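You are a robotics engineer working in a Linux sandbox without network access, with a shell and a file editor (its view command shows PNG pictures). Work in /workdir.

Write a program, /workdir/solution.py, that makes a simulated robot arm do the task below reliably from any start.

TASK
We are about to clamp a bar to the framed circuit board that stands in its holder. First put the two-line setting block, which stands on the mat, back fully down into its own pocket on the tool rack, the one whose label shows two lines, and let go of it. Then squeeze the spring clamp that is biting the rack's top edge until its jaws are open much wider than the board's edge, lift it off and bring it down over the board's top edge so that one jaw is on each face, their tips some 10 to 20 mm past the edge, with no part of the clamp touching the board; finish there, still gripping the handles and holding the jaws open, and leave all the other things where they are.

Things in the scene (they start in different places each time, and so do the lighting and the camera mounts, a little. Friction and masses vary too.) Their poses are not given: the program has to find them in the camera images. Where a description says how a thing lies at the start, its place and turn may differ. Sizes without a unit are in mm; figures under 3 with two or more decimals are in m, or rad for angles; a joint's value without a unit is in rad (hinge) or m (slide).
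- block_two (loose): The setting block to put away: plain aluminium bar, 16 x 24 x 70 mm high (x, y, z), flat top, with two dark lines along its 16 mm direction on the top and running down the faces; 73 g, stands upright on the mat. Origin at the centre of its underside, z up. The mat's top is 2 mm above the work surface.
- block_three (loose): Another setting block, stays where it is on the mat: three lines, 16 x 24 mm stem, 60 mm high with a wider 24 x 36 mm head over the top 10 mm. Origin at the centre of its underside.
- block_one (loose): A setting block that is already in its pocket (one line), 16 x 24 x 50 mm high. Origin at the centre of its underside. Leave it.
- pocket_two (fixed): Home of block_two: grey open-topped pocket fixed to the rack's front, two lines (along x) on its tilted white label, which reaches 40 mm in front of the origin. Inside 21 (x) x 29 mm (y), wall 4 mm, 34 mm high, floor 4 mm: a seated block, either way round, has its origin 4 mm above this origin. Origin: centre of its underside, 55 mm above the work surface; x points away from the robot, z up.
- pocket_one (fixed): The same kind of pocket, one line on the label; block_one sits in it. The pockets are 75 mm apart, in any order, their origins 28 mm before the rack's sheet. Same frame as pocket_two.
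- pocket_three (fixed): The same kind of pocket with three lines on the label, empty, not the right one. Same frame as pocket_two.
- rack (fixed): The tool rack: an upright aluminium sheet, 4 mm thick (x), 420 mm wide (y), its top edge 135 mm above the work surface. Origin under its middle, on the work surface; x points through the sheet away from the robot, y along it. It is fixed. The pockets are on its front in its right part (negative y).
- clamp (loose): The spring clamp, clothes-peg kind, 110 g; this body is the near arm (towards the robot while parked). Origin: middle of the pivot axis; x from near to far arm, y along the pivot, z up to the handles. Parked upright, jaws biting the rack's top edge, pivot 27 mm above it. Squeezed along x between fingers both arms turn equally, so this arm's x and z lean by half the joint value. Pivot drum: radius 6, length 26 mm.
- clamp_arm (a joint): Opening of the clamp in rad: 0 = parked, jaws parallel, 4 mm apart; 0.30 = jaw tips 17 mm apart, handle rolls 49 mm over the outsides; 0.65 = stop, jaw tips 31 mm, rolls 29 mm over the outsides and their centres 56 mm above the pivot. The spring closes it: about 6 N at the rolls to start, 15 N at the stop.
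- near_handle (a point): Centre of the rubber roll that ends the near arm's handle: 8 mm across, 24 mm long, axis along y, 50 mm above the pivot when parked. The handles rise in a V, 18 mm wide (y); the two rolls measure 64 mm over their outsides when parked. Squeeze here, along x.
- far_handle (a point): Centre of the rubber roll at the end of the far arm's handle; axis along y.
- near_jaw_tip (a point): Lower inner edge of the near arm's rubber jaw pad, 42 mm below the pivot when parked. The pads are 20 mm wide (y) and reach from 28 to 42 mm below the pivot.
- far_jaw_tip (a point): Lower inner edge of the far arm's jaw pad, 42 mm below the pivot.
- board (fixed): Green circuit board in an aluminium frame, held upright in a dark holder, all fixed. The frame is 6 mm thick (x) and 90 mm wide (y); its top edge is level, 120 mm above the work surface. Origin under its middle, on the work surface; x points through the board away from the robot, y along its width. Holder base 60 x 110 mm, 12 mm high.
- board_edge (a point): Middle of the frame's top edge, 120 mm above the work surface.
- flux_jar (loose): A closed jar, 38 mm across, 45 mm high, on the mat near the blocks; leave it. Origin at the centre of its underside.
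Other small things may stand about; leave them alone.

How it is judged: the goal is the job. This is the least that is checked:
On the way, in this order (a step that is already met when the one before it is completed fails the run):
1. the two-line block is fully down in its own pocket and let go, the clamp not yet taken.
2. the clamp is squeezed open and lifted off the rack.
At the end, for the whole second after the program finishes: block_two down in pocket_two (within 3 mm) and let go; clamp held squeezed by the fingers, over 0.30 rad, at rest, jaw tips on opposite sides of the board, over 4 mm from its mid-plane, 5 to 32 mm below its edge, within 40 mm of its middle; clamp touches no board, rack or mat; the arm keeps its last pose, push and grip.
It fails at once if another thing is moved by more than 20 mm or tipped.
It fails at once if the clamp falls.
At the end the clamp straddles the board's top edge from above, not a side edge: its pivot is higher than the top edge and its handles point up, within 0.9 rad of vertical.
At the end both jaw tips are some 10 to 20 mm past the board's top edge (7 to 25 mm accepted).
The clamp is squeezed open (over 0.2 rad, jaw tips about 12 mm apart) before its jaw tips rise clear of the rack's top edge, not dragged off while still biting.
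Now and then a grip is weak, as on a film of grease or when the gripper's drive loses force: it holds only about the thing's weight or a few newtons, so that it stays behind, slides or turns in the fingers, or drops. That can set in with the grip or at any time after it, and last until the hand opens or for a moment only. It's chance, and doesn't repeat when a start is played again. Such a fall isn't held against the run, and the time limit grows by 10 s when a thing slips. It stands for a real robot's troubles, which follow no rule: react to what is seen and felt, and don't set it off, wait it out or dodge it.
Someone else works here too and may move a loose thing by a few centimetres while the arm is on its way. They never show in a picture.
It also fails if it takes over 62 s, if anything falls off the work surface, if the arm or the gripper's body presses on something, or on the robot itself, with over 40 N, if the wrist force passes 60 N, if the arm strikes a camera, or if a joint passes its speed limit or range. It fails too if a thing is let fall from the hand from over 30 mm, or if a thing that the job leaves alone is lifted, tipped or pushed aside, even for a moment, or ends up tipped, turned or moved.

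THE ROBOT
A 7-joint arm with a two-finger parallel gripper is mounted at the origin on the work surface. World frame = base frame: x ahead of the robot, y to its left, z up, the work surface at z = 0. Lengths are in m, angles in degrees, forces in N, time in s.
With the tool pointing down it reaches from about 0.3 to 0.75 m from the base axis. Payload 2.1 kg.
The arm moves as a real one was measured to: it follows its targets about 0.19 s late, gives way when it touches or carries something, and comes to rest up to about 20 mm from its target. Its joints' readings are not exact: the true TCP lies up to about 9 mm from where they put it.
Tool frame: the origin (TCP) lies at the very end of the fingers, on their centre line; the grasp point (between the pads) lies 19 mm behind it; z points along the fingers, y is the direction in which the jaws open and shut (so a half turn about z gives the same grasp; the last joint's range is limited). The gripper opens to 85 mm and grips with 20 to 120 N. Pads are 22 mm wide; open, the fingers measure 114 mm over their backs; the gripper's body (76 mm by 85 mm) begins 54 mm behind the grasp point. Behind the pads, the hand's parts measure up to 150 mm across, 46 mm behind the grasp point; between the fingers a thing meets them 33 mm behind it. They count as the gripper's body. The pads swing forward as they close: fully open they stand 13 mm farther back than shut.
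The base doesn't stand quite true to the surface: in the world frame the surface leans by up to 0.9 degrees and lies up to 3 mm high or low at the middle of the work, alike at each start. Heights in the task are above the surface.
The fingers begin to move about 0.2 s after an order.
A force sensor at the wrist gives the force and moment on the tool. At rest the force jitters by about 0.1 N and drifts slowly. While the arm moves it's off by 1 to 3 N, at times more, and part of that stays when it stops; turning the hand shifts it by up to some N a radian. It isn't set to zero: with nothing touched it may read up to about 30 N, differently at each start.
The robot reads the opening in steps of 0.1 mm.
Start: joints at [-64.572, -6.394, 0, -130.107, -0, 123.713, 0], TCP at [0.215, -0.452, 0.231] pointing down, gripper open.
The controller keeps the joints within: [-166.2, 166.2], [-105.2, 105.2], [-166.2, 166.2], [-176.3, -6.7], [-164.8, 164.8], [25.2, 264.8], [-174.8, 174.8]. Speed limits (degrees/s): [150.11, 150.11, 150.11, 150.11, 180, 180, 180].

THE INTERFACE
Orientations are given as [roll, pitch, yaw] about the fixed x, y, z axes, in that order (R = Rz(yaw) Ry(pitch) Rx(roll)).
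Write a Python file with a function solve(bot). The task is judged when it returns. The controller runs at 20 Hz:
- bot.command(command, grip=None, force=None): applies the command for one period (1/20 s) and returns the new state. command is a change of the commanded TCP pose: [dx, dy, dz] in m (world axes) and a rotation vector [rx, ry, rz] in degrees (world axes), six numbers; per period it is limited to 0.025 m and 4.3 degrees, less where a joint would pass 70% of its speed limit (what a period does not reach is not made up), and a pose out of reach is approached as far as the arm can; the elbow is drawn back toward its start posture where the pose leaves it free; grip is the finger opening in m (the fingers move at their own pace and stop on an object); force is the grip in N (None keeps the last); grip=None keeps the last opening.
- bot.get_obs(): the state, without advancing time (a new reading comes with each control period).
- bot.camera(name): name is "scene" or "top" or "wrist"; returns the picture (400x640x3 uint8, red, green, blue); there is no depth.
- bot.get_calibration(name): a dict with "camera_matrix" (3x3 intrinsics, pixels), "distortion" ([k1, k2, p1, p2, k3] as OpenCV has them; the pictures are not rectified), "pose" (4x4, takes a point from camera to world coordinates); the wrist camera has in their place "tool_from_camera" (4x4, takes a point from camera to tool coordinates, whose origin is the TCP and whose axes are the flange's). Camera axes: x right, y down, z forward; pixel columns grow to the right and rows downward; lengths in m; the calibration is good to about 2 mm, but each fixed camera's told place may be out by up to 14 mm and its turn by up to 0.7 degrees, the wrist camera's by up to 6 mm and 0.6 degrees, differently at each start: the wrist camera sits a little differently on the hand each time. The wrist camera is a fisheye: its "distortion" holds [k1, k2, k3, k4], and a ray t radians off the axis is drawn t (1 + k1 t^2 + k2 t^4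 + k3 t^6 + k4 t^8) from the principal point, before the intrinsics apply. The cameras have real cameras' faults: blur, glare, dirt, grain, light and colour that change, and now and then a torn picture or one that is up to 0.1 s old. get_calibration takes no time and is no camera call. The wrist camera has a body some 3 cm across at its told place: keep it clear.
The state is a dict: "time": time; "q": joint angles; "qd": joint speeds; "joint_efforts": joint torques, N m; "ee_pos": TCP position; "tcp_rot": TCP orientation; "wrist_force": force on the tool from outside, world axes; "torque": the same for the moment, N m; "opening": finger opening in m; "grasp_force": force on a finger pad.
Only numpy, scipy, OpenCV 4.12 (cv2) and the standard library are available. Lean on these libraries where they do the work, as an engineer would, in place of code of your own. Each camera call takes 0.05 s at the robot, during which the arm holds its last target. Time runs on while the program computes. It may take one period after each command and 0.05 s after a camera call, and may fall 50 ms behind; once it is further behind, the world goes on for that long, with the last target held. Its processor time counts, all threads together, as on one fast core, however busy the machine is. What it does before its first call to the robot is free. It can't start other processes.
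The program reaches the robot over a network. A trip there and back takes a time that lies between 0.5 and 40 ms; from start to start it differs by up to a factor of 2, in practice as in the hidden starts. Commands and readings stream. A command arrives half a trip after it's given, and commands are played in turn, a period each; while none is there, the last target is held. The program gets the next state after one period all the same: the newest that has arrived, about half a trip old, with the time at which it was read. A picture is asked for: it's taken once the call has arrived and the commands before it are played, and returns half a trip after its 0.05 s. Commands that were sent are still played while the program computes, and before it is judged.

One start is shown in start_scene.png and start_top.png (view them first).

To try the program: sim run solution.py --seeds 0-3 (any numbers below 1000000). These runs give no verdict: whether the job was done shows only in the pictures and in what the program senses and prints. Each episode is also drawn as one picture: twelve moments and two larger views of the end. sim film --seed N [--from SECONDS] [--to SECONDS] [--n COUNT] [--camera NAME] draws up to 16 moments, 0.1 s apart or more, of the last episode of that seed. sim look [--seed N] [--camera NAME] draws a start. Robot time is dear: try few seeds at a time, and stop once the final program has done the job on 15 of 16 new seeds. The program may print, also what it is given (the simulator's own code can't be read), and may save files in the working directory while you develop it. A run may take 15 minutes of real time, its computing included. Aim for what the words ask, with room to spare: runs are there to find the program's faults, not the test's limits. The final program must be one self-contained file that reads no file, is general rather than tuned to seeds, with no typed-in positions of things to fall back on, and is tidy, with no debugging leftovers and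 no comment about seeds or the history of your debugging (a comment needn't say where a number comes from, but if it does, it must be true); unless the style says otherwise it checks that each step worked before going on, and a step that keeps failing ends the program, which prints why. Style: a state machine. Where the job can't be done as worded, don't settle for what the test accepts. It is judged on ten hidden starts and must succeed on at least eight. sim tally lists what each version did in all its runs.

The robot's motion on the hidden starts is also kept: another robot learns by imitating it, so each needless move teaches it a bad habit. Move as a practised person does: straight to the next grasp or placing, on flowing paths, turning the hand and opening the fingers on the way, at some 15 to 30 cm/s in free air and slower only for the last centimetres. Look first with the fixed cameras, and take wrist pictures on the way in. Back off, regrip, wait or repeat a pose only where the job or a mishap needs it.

View /workdir/start_scene.png

View /workdir/start_top.png

```bash
cd /workdir; ls -la; sim --help; sim run --help; sim look --help; sim film --help; nproc; python3 -c "import sys,scipy,numpy;print(sys.version,scipy.__version__,numpy.__version__)"; pip list 2>/dev/null
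```

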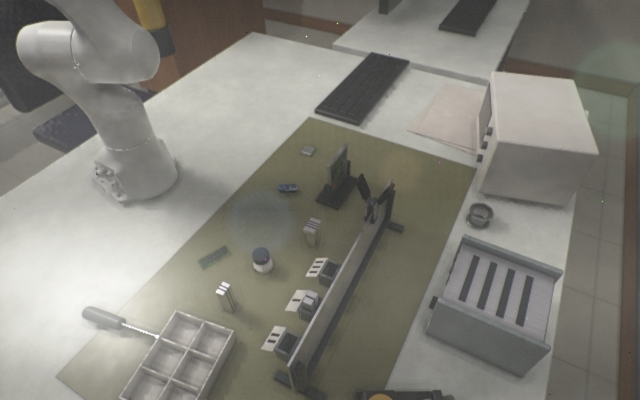

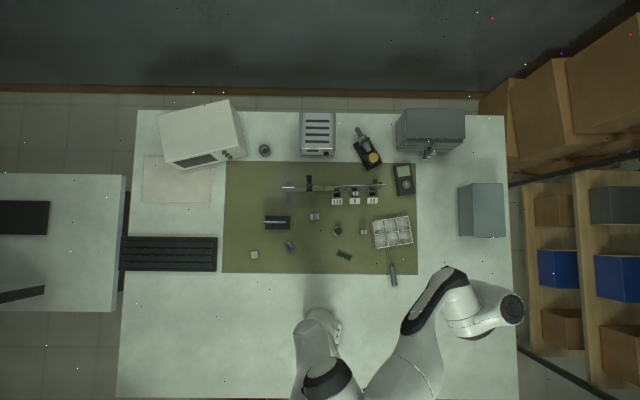

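```text
total 560
drwxr-xr-x  3 agent agent   4096 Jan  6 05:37 .
drwxr-xr-x 23 root  root    4096 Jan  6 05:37 ..
drwxr-xr-x  2 agent agent   4096 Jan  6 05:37 pics
-rw-r--r--  1 agent agent 305405 Jan  1  1970 start_scene.png
-rw-r--r--  1 agent agent 250943 Jan  1  1970 start_top.png
usage: sim [-h] {run,look,film,tally} ...

positional arguments:
  {run,look,film,tally}

options:
  -h, --help            show this help message and exit
usage: sim run [-h] [--seeds SEEDS] [--film] program

positional arguments:
  program

options:
  -h, --help     show this help message and exit
  --seeds SEEDS
  --film
usage: sim look [-h] [--seed SEED] [--camera CAMERA]

options:
  -h, --help       show this help message and exit
  --seed SEED
  --camera CAMERA
usage: sim film [-h] [--seed SEED] [--from START] [--to STOP] [--n N]
                [--camera CAMERA]

options:
  -h, --help       show this help message and exit
  --seed SEED
  --from START
  --to STOP
  --n N
  --camera CAMERA
4
3.13.15 (main, Aug  5 2026, 12:25:43) [GCC 15.3.0] 1.16.1 2.3.5
```

```bash
cd /workdir; time sim look --seed 2 --camera wrist; sim look --seed 2; ls pics
```

```text
picture: /workdir/pics/look_1.png
picture: /workdir/pics/look_2.png
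look_1.png
look_2.png

real	0m1.986s
user	0m0.024s
sys	0m0.004s
```

View /workdir/pics/look_1.png

View /workdir/pics/look_2.png

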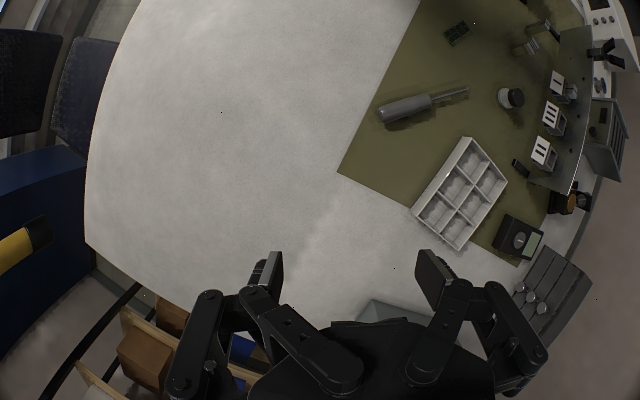

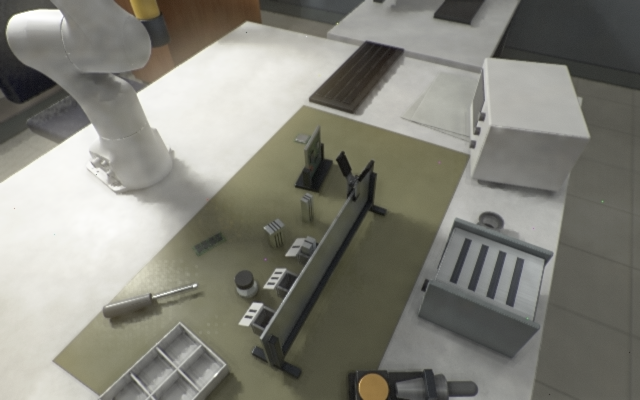

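```bash
cd /workdir; cat > cap.py <<'E'
import numpy as np, cv2, pickle, time, os
def solve(bot):
    o=bot.get_obs()
    cal={n:bot.get_calibration(n) for n in ("scene","top","wrist")}
    ims={n:[bot.camera(n) for i in range(3)] for n in cal}
    pickle.dump((o,cal,ims),open('d/last.pkl','wb'))
E
rm d/*; for s in $(seq 0 15); do sim run cap.py --seeds $s >/dev/null; mv d/last.pkl d/cap_$s.pkl; done
cat > common.py <<'E'
import numpy as np, cv2, pickle
from scipy.spatial.transform import Rotation as Rot
def load(s): return pickle.load(open(f'd/cap_{s}.pkl','rb'))
def save(n,im): cv2.imwrite(n,im[...,::-1] if im.ndim==3 else im)
def tile(ims,c):
    while len(ims)%c: ims.append(np.zeros_like(ims[0]))
    return np.vstack([np.hstack(ims[i:i+c]) for i in range(0,len(ims),c)])
E
python3 -c "
from common import *
for k in range(2):
  save(f'a{k}.png',tile([cv2.resize(load(s)[2]['scene'][0][90:400,150:460],None,fx=1.6,fy=1.6,interpolation=cv2.INTER_CUBIC) for s in range(8*k,8*k+8)],4))
save('b.png',tile([cv2.resize(load(s)[2]['top'][0][140:290,210:430],None,fx=2.3,fy=2.3,interpolation=cv2.INTER_CUBIC) for s in range(16)],4))
"
```

View /workdir/a0.png

View /workdir/a1.png

View /workdir/b.png

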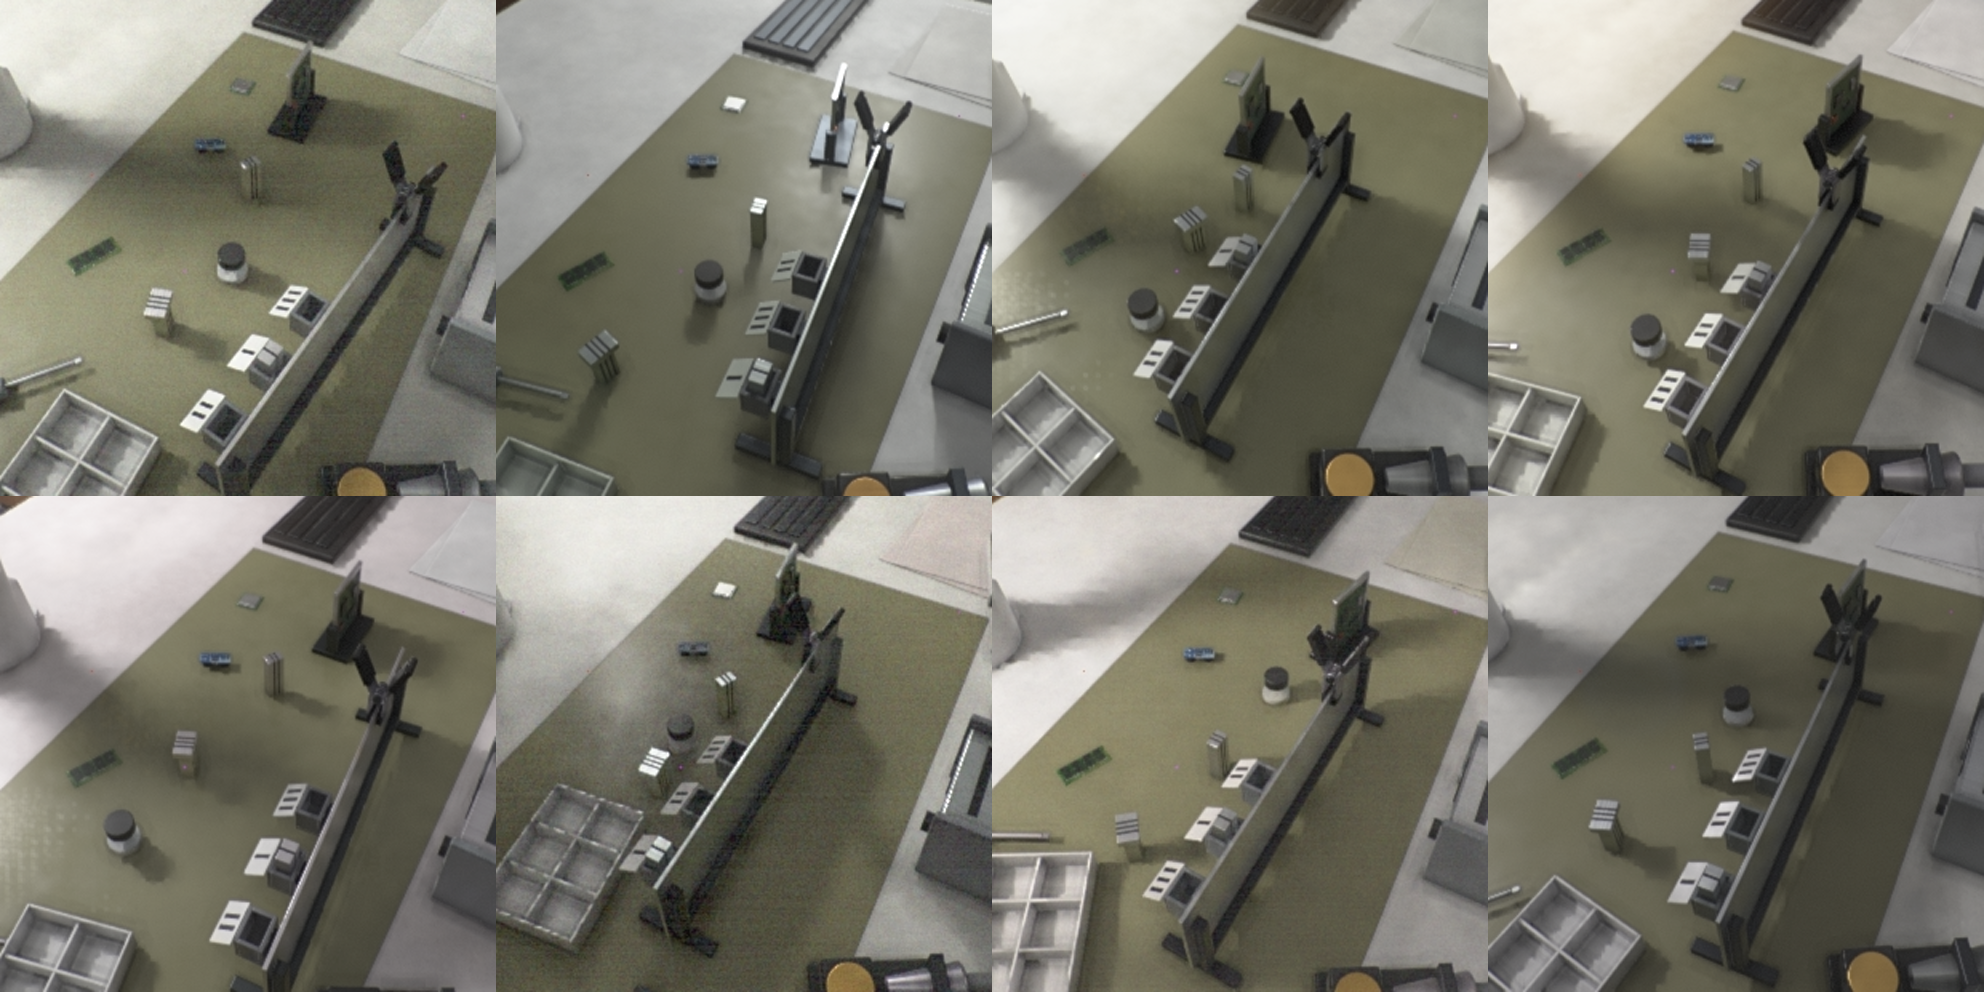

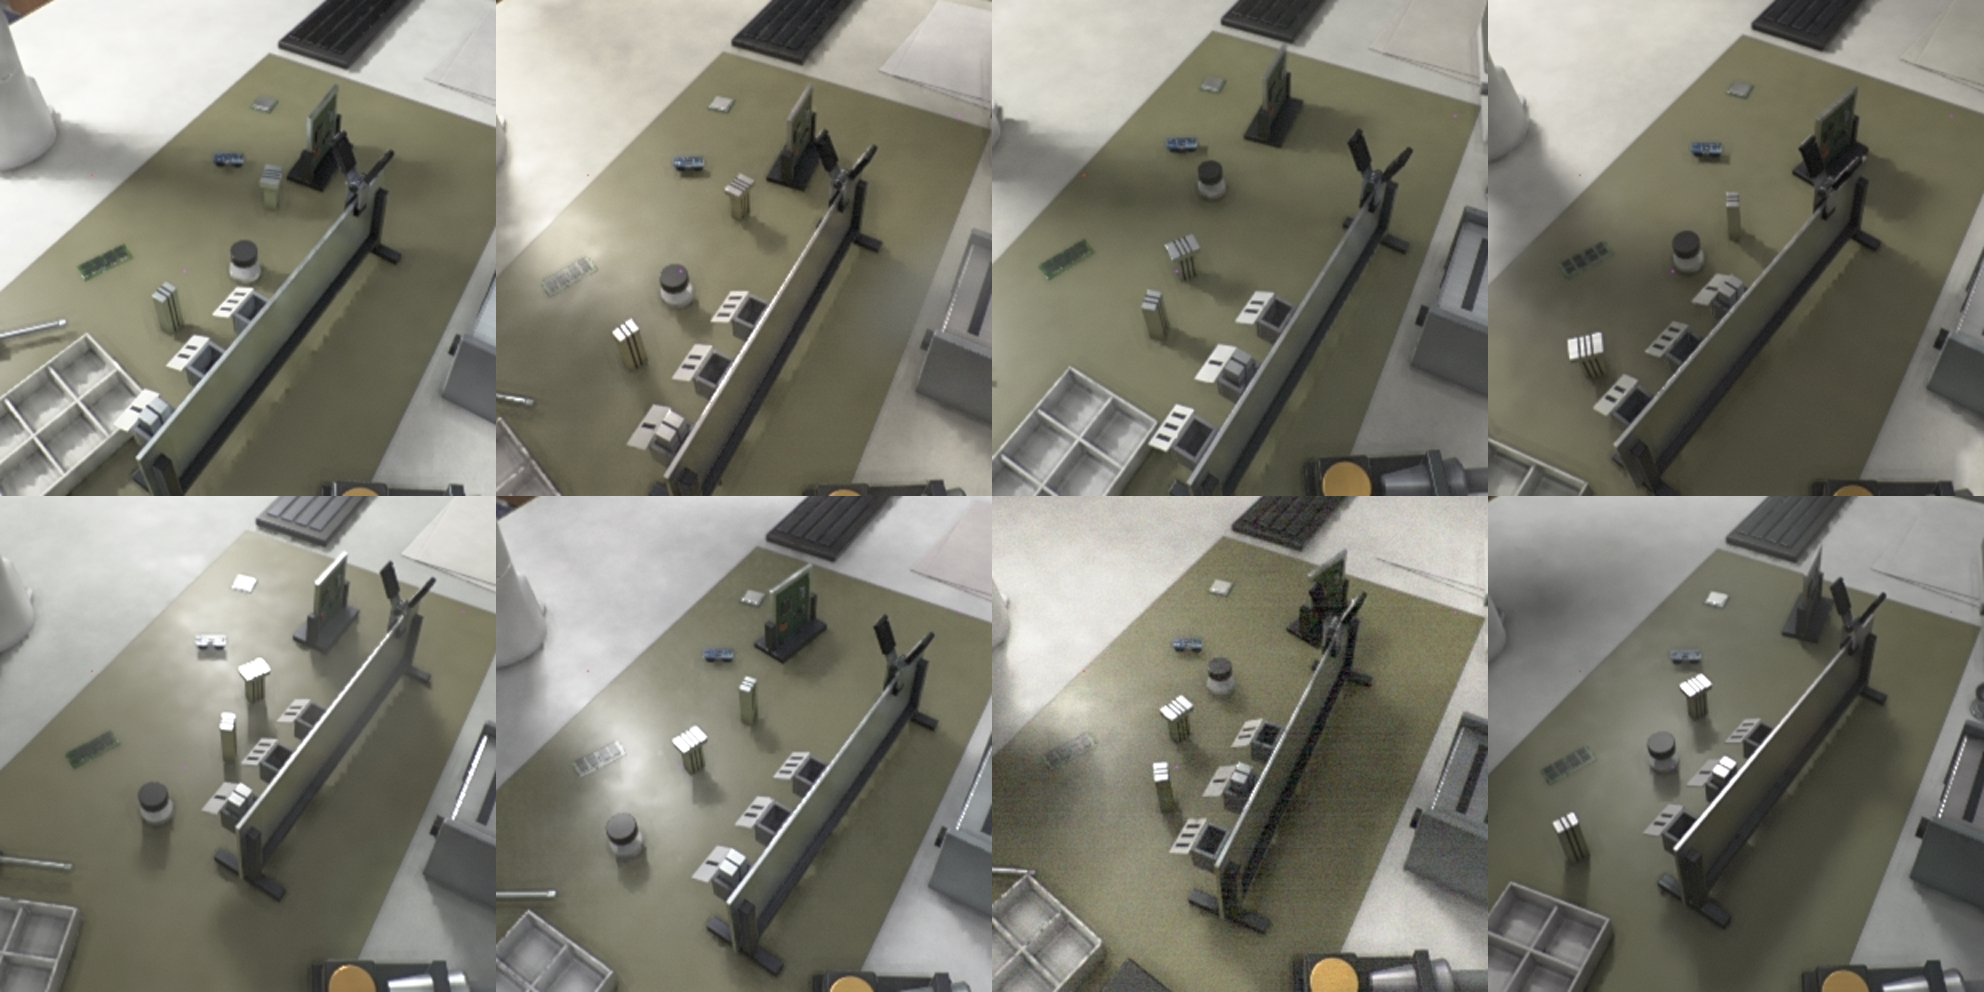

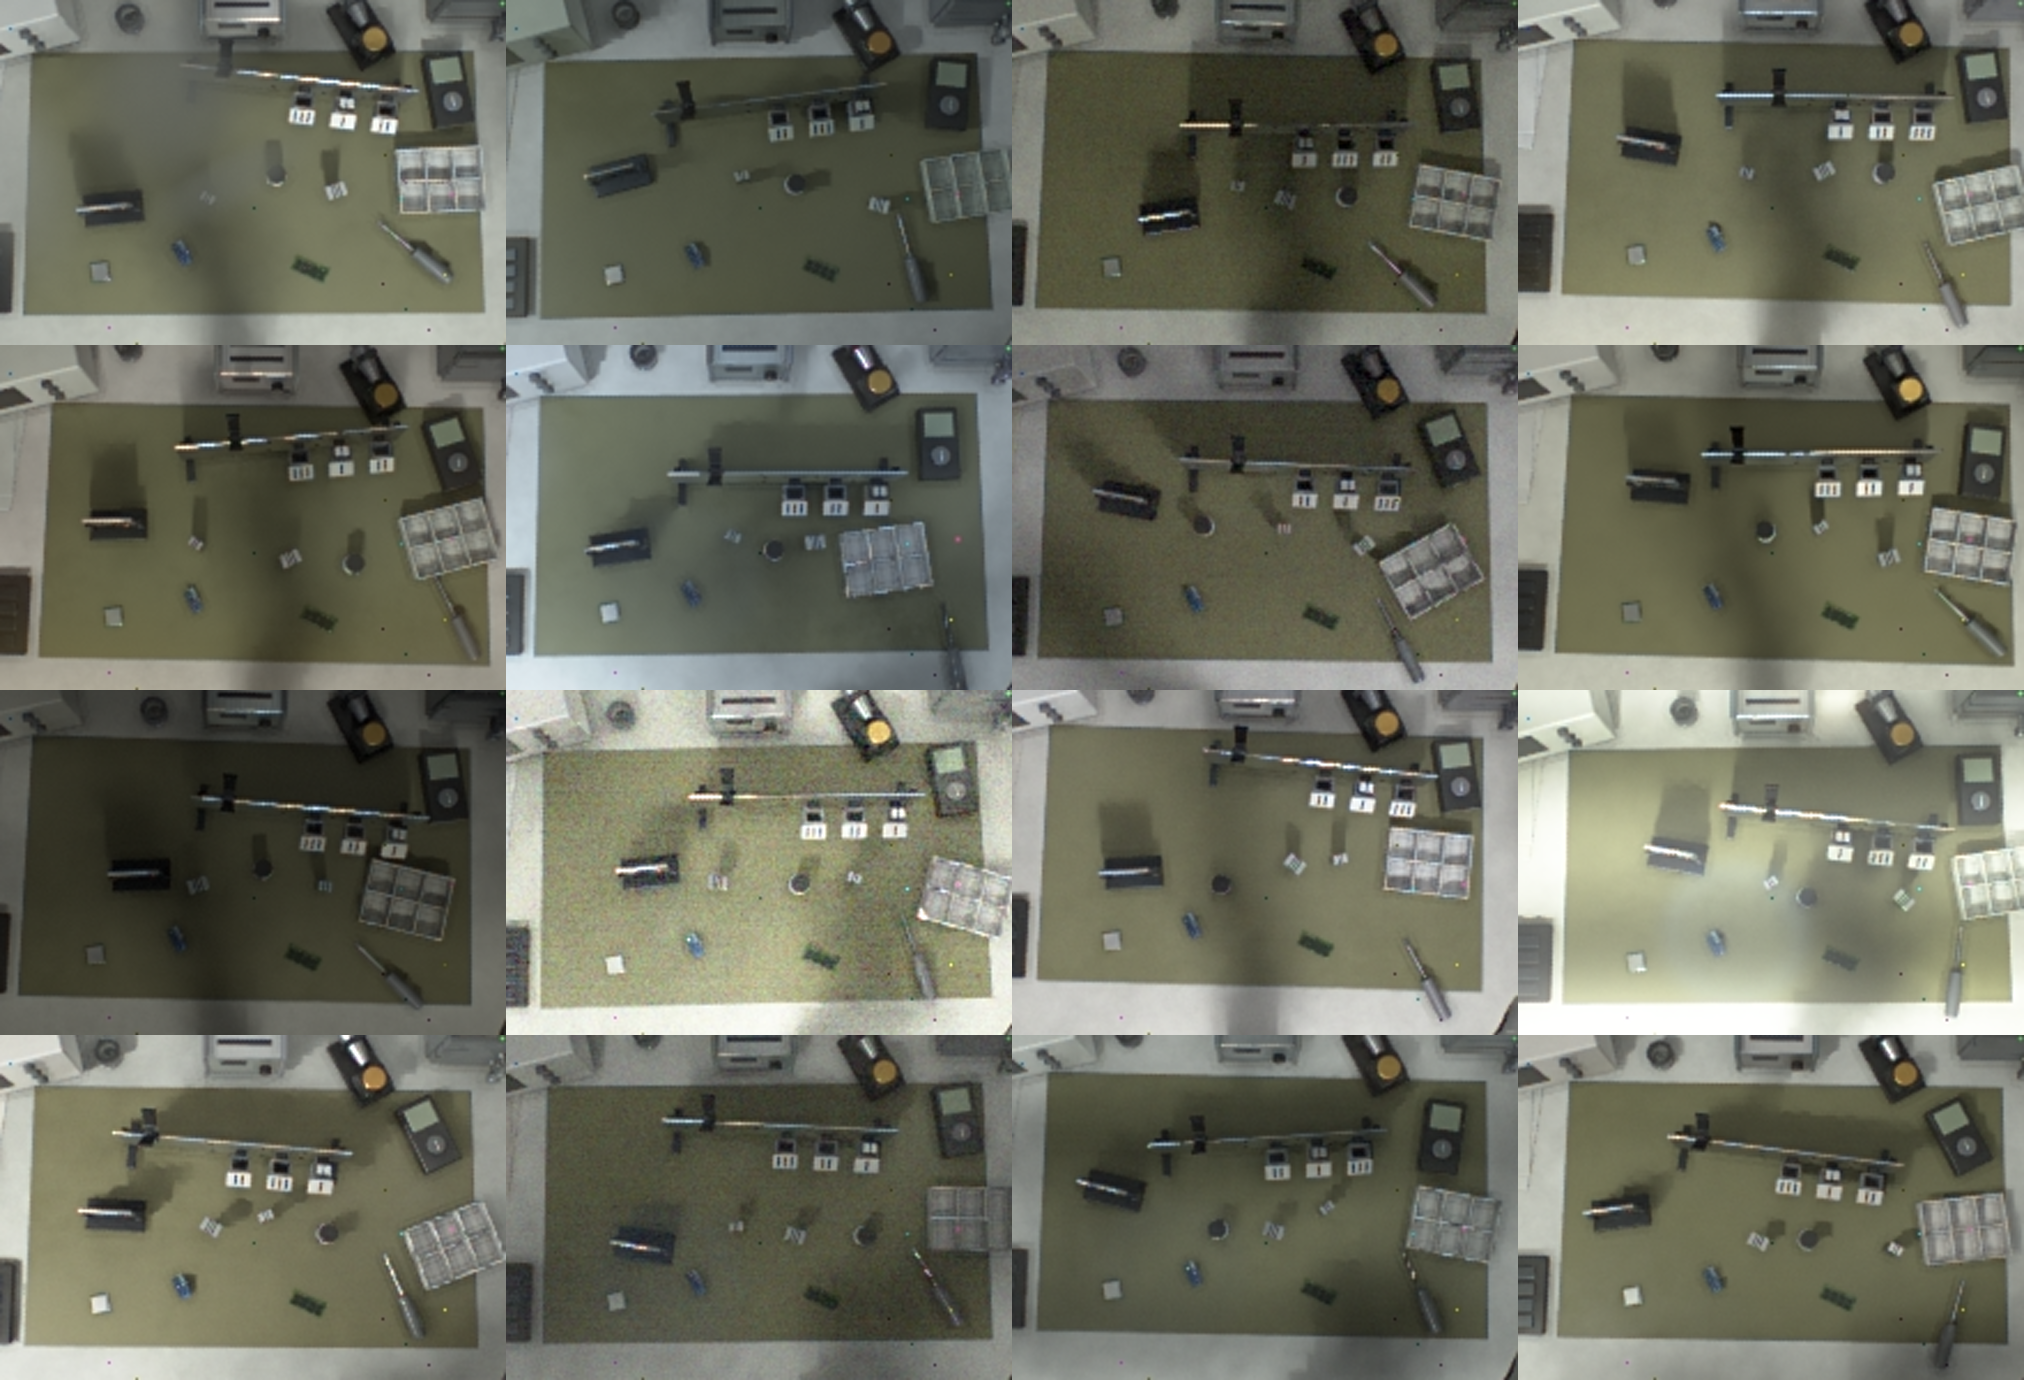

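```bash
cd /workdir; cat >> common.py <<'E'
def proj(cal,P,pose=None):
    T=cal['pose'] if pose is None else pose
    p=(np.asarray(P,float)-T[:3,3])@T[:3,:3]
    K=cal['camera_matrix'];d=cal['distortion']
    if len(d)==4:
        r=np.hypot(p[...,0],p[...,1])+1e-12;t=np.arctan2(r,p[...,2]);t2=t*t
        s=t*(1+t2*(d[0]+t2*(d[1]+t2*(d[2]+t2*d[3]))))/r
        x,y=p[...,0]*s,p[...,1]*s
    else:
        a,b=p[...,0]/p[...,2],p[...,1]/p[...,2];r=a*a+b*b;s=1+r*(d[0]+r*(d[1]+r*d[4]))
        x=a*s+2*d[2]*a*b+d[3]*(r+2*a*a);y=b*s+d[2]*(r+2*b*b)+2*d[3]*a*b
    return np.stack([K[0,0]*x+K[0,2],K[1,1]*y+K[1,2]],-1)
def ortho(im,cal,z,x0,x1,y0,y1,res,pose=None):
    X,Y=np.meshgrid(np.arange(x1,x0,-res),np.arange(y1,y0,-res),indexing='ij')
    uv=proj(cal,np.stack([X,Y,X*0+z],-1),pose).astype(np.float32)
    return cv2.remap(im,uv[...,0],uv[...,1],cv2.INTER_CUBIC)
def toolT(o):
    T=np.eye(4);T[:3,:3]=Rot.from_euler('xyz',o['tcp_rot'],degrees=True).as_matrix();T[:3,3]=o['ee_pos'];return T
E
python3 -c "
from common import *
o,c,i=load(3)
save('a.png',tile([ortho(i[n][0],c[n],z,.3,.75,-.35,.4,.001) for z in (.072,.135) for n in ('top','scene')],2))
"
```

View /workdir/a.png

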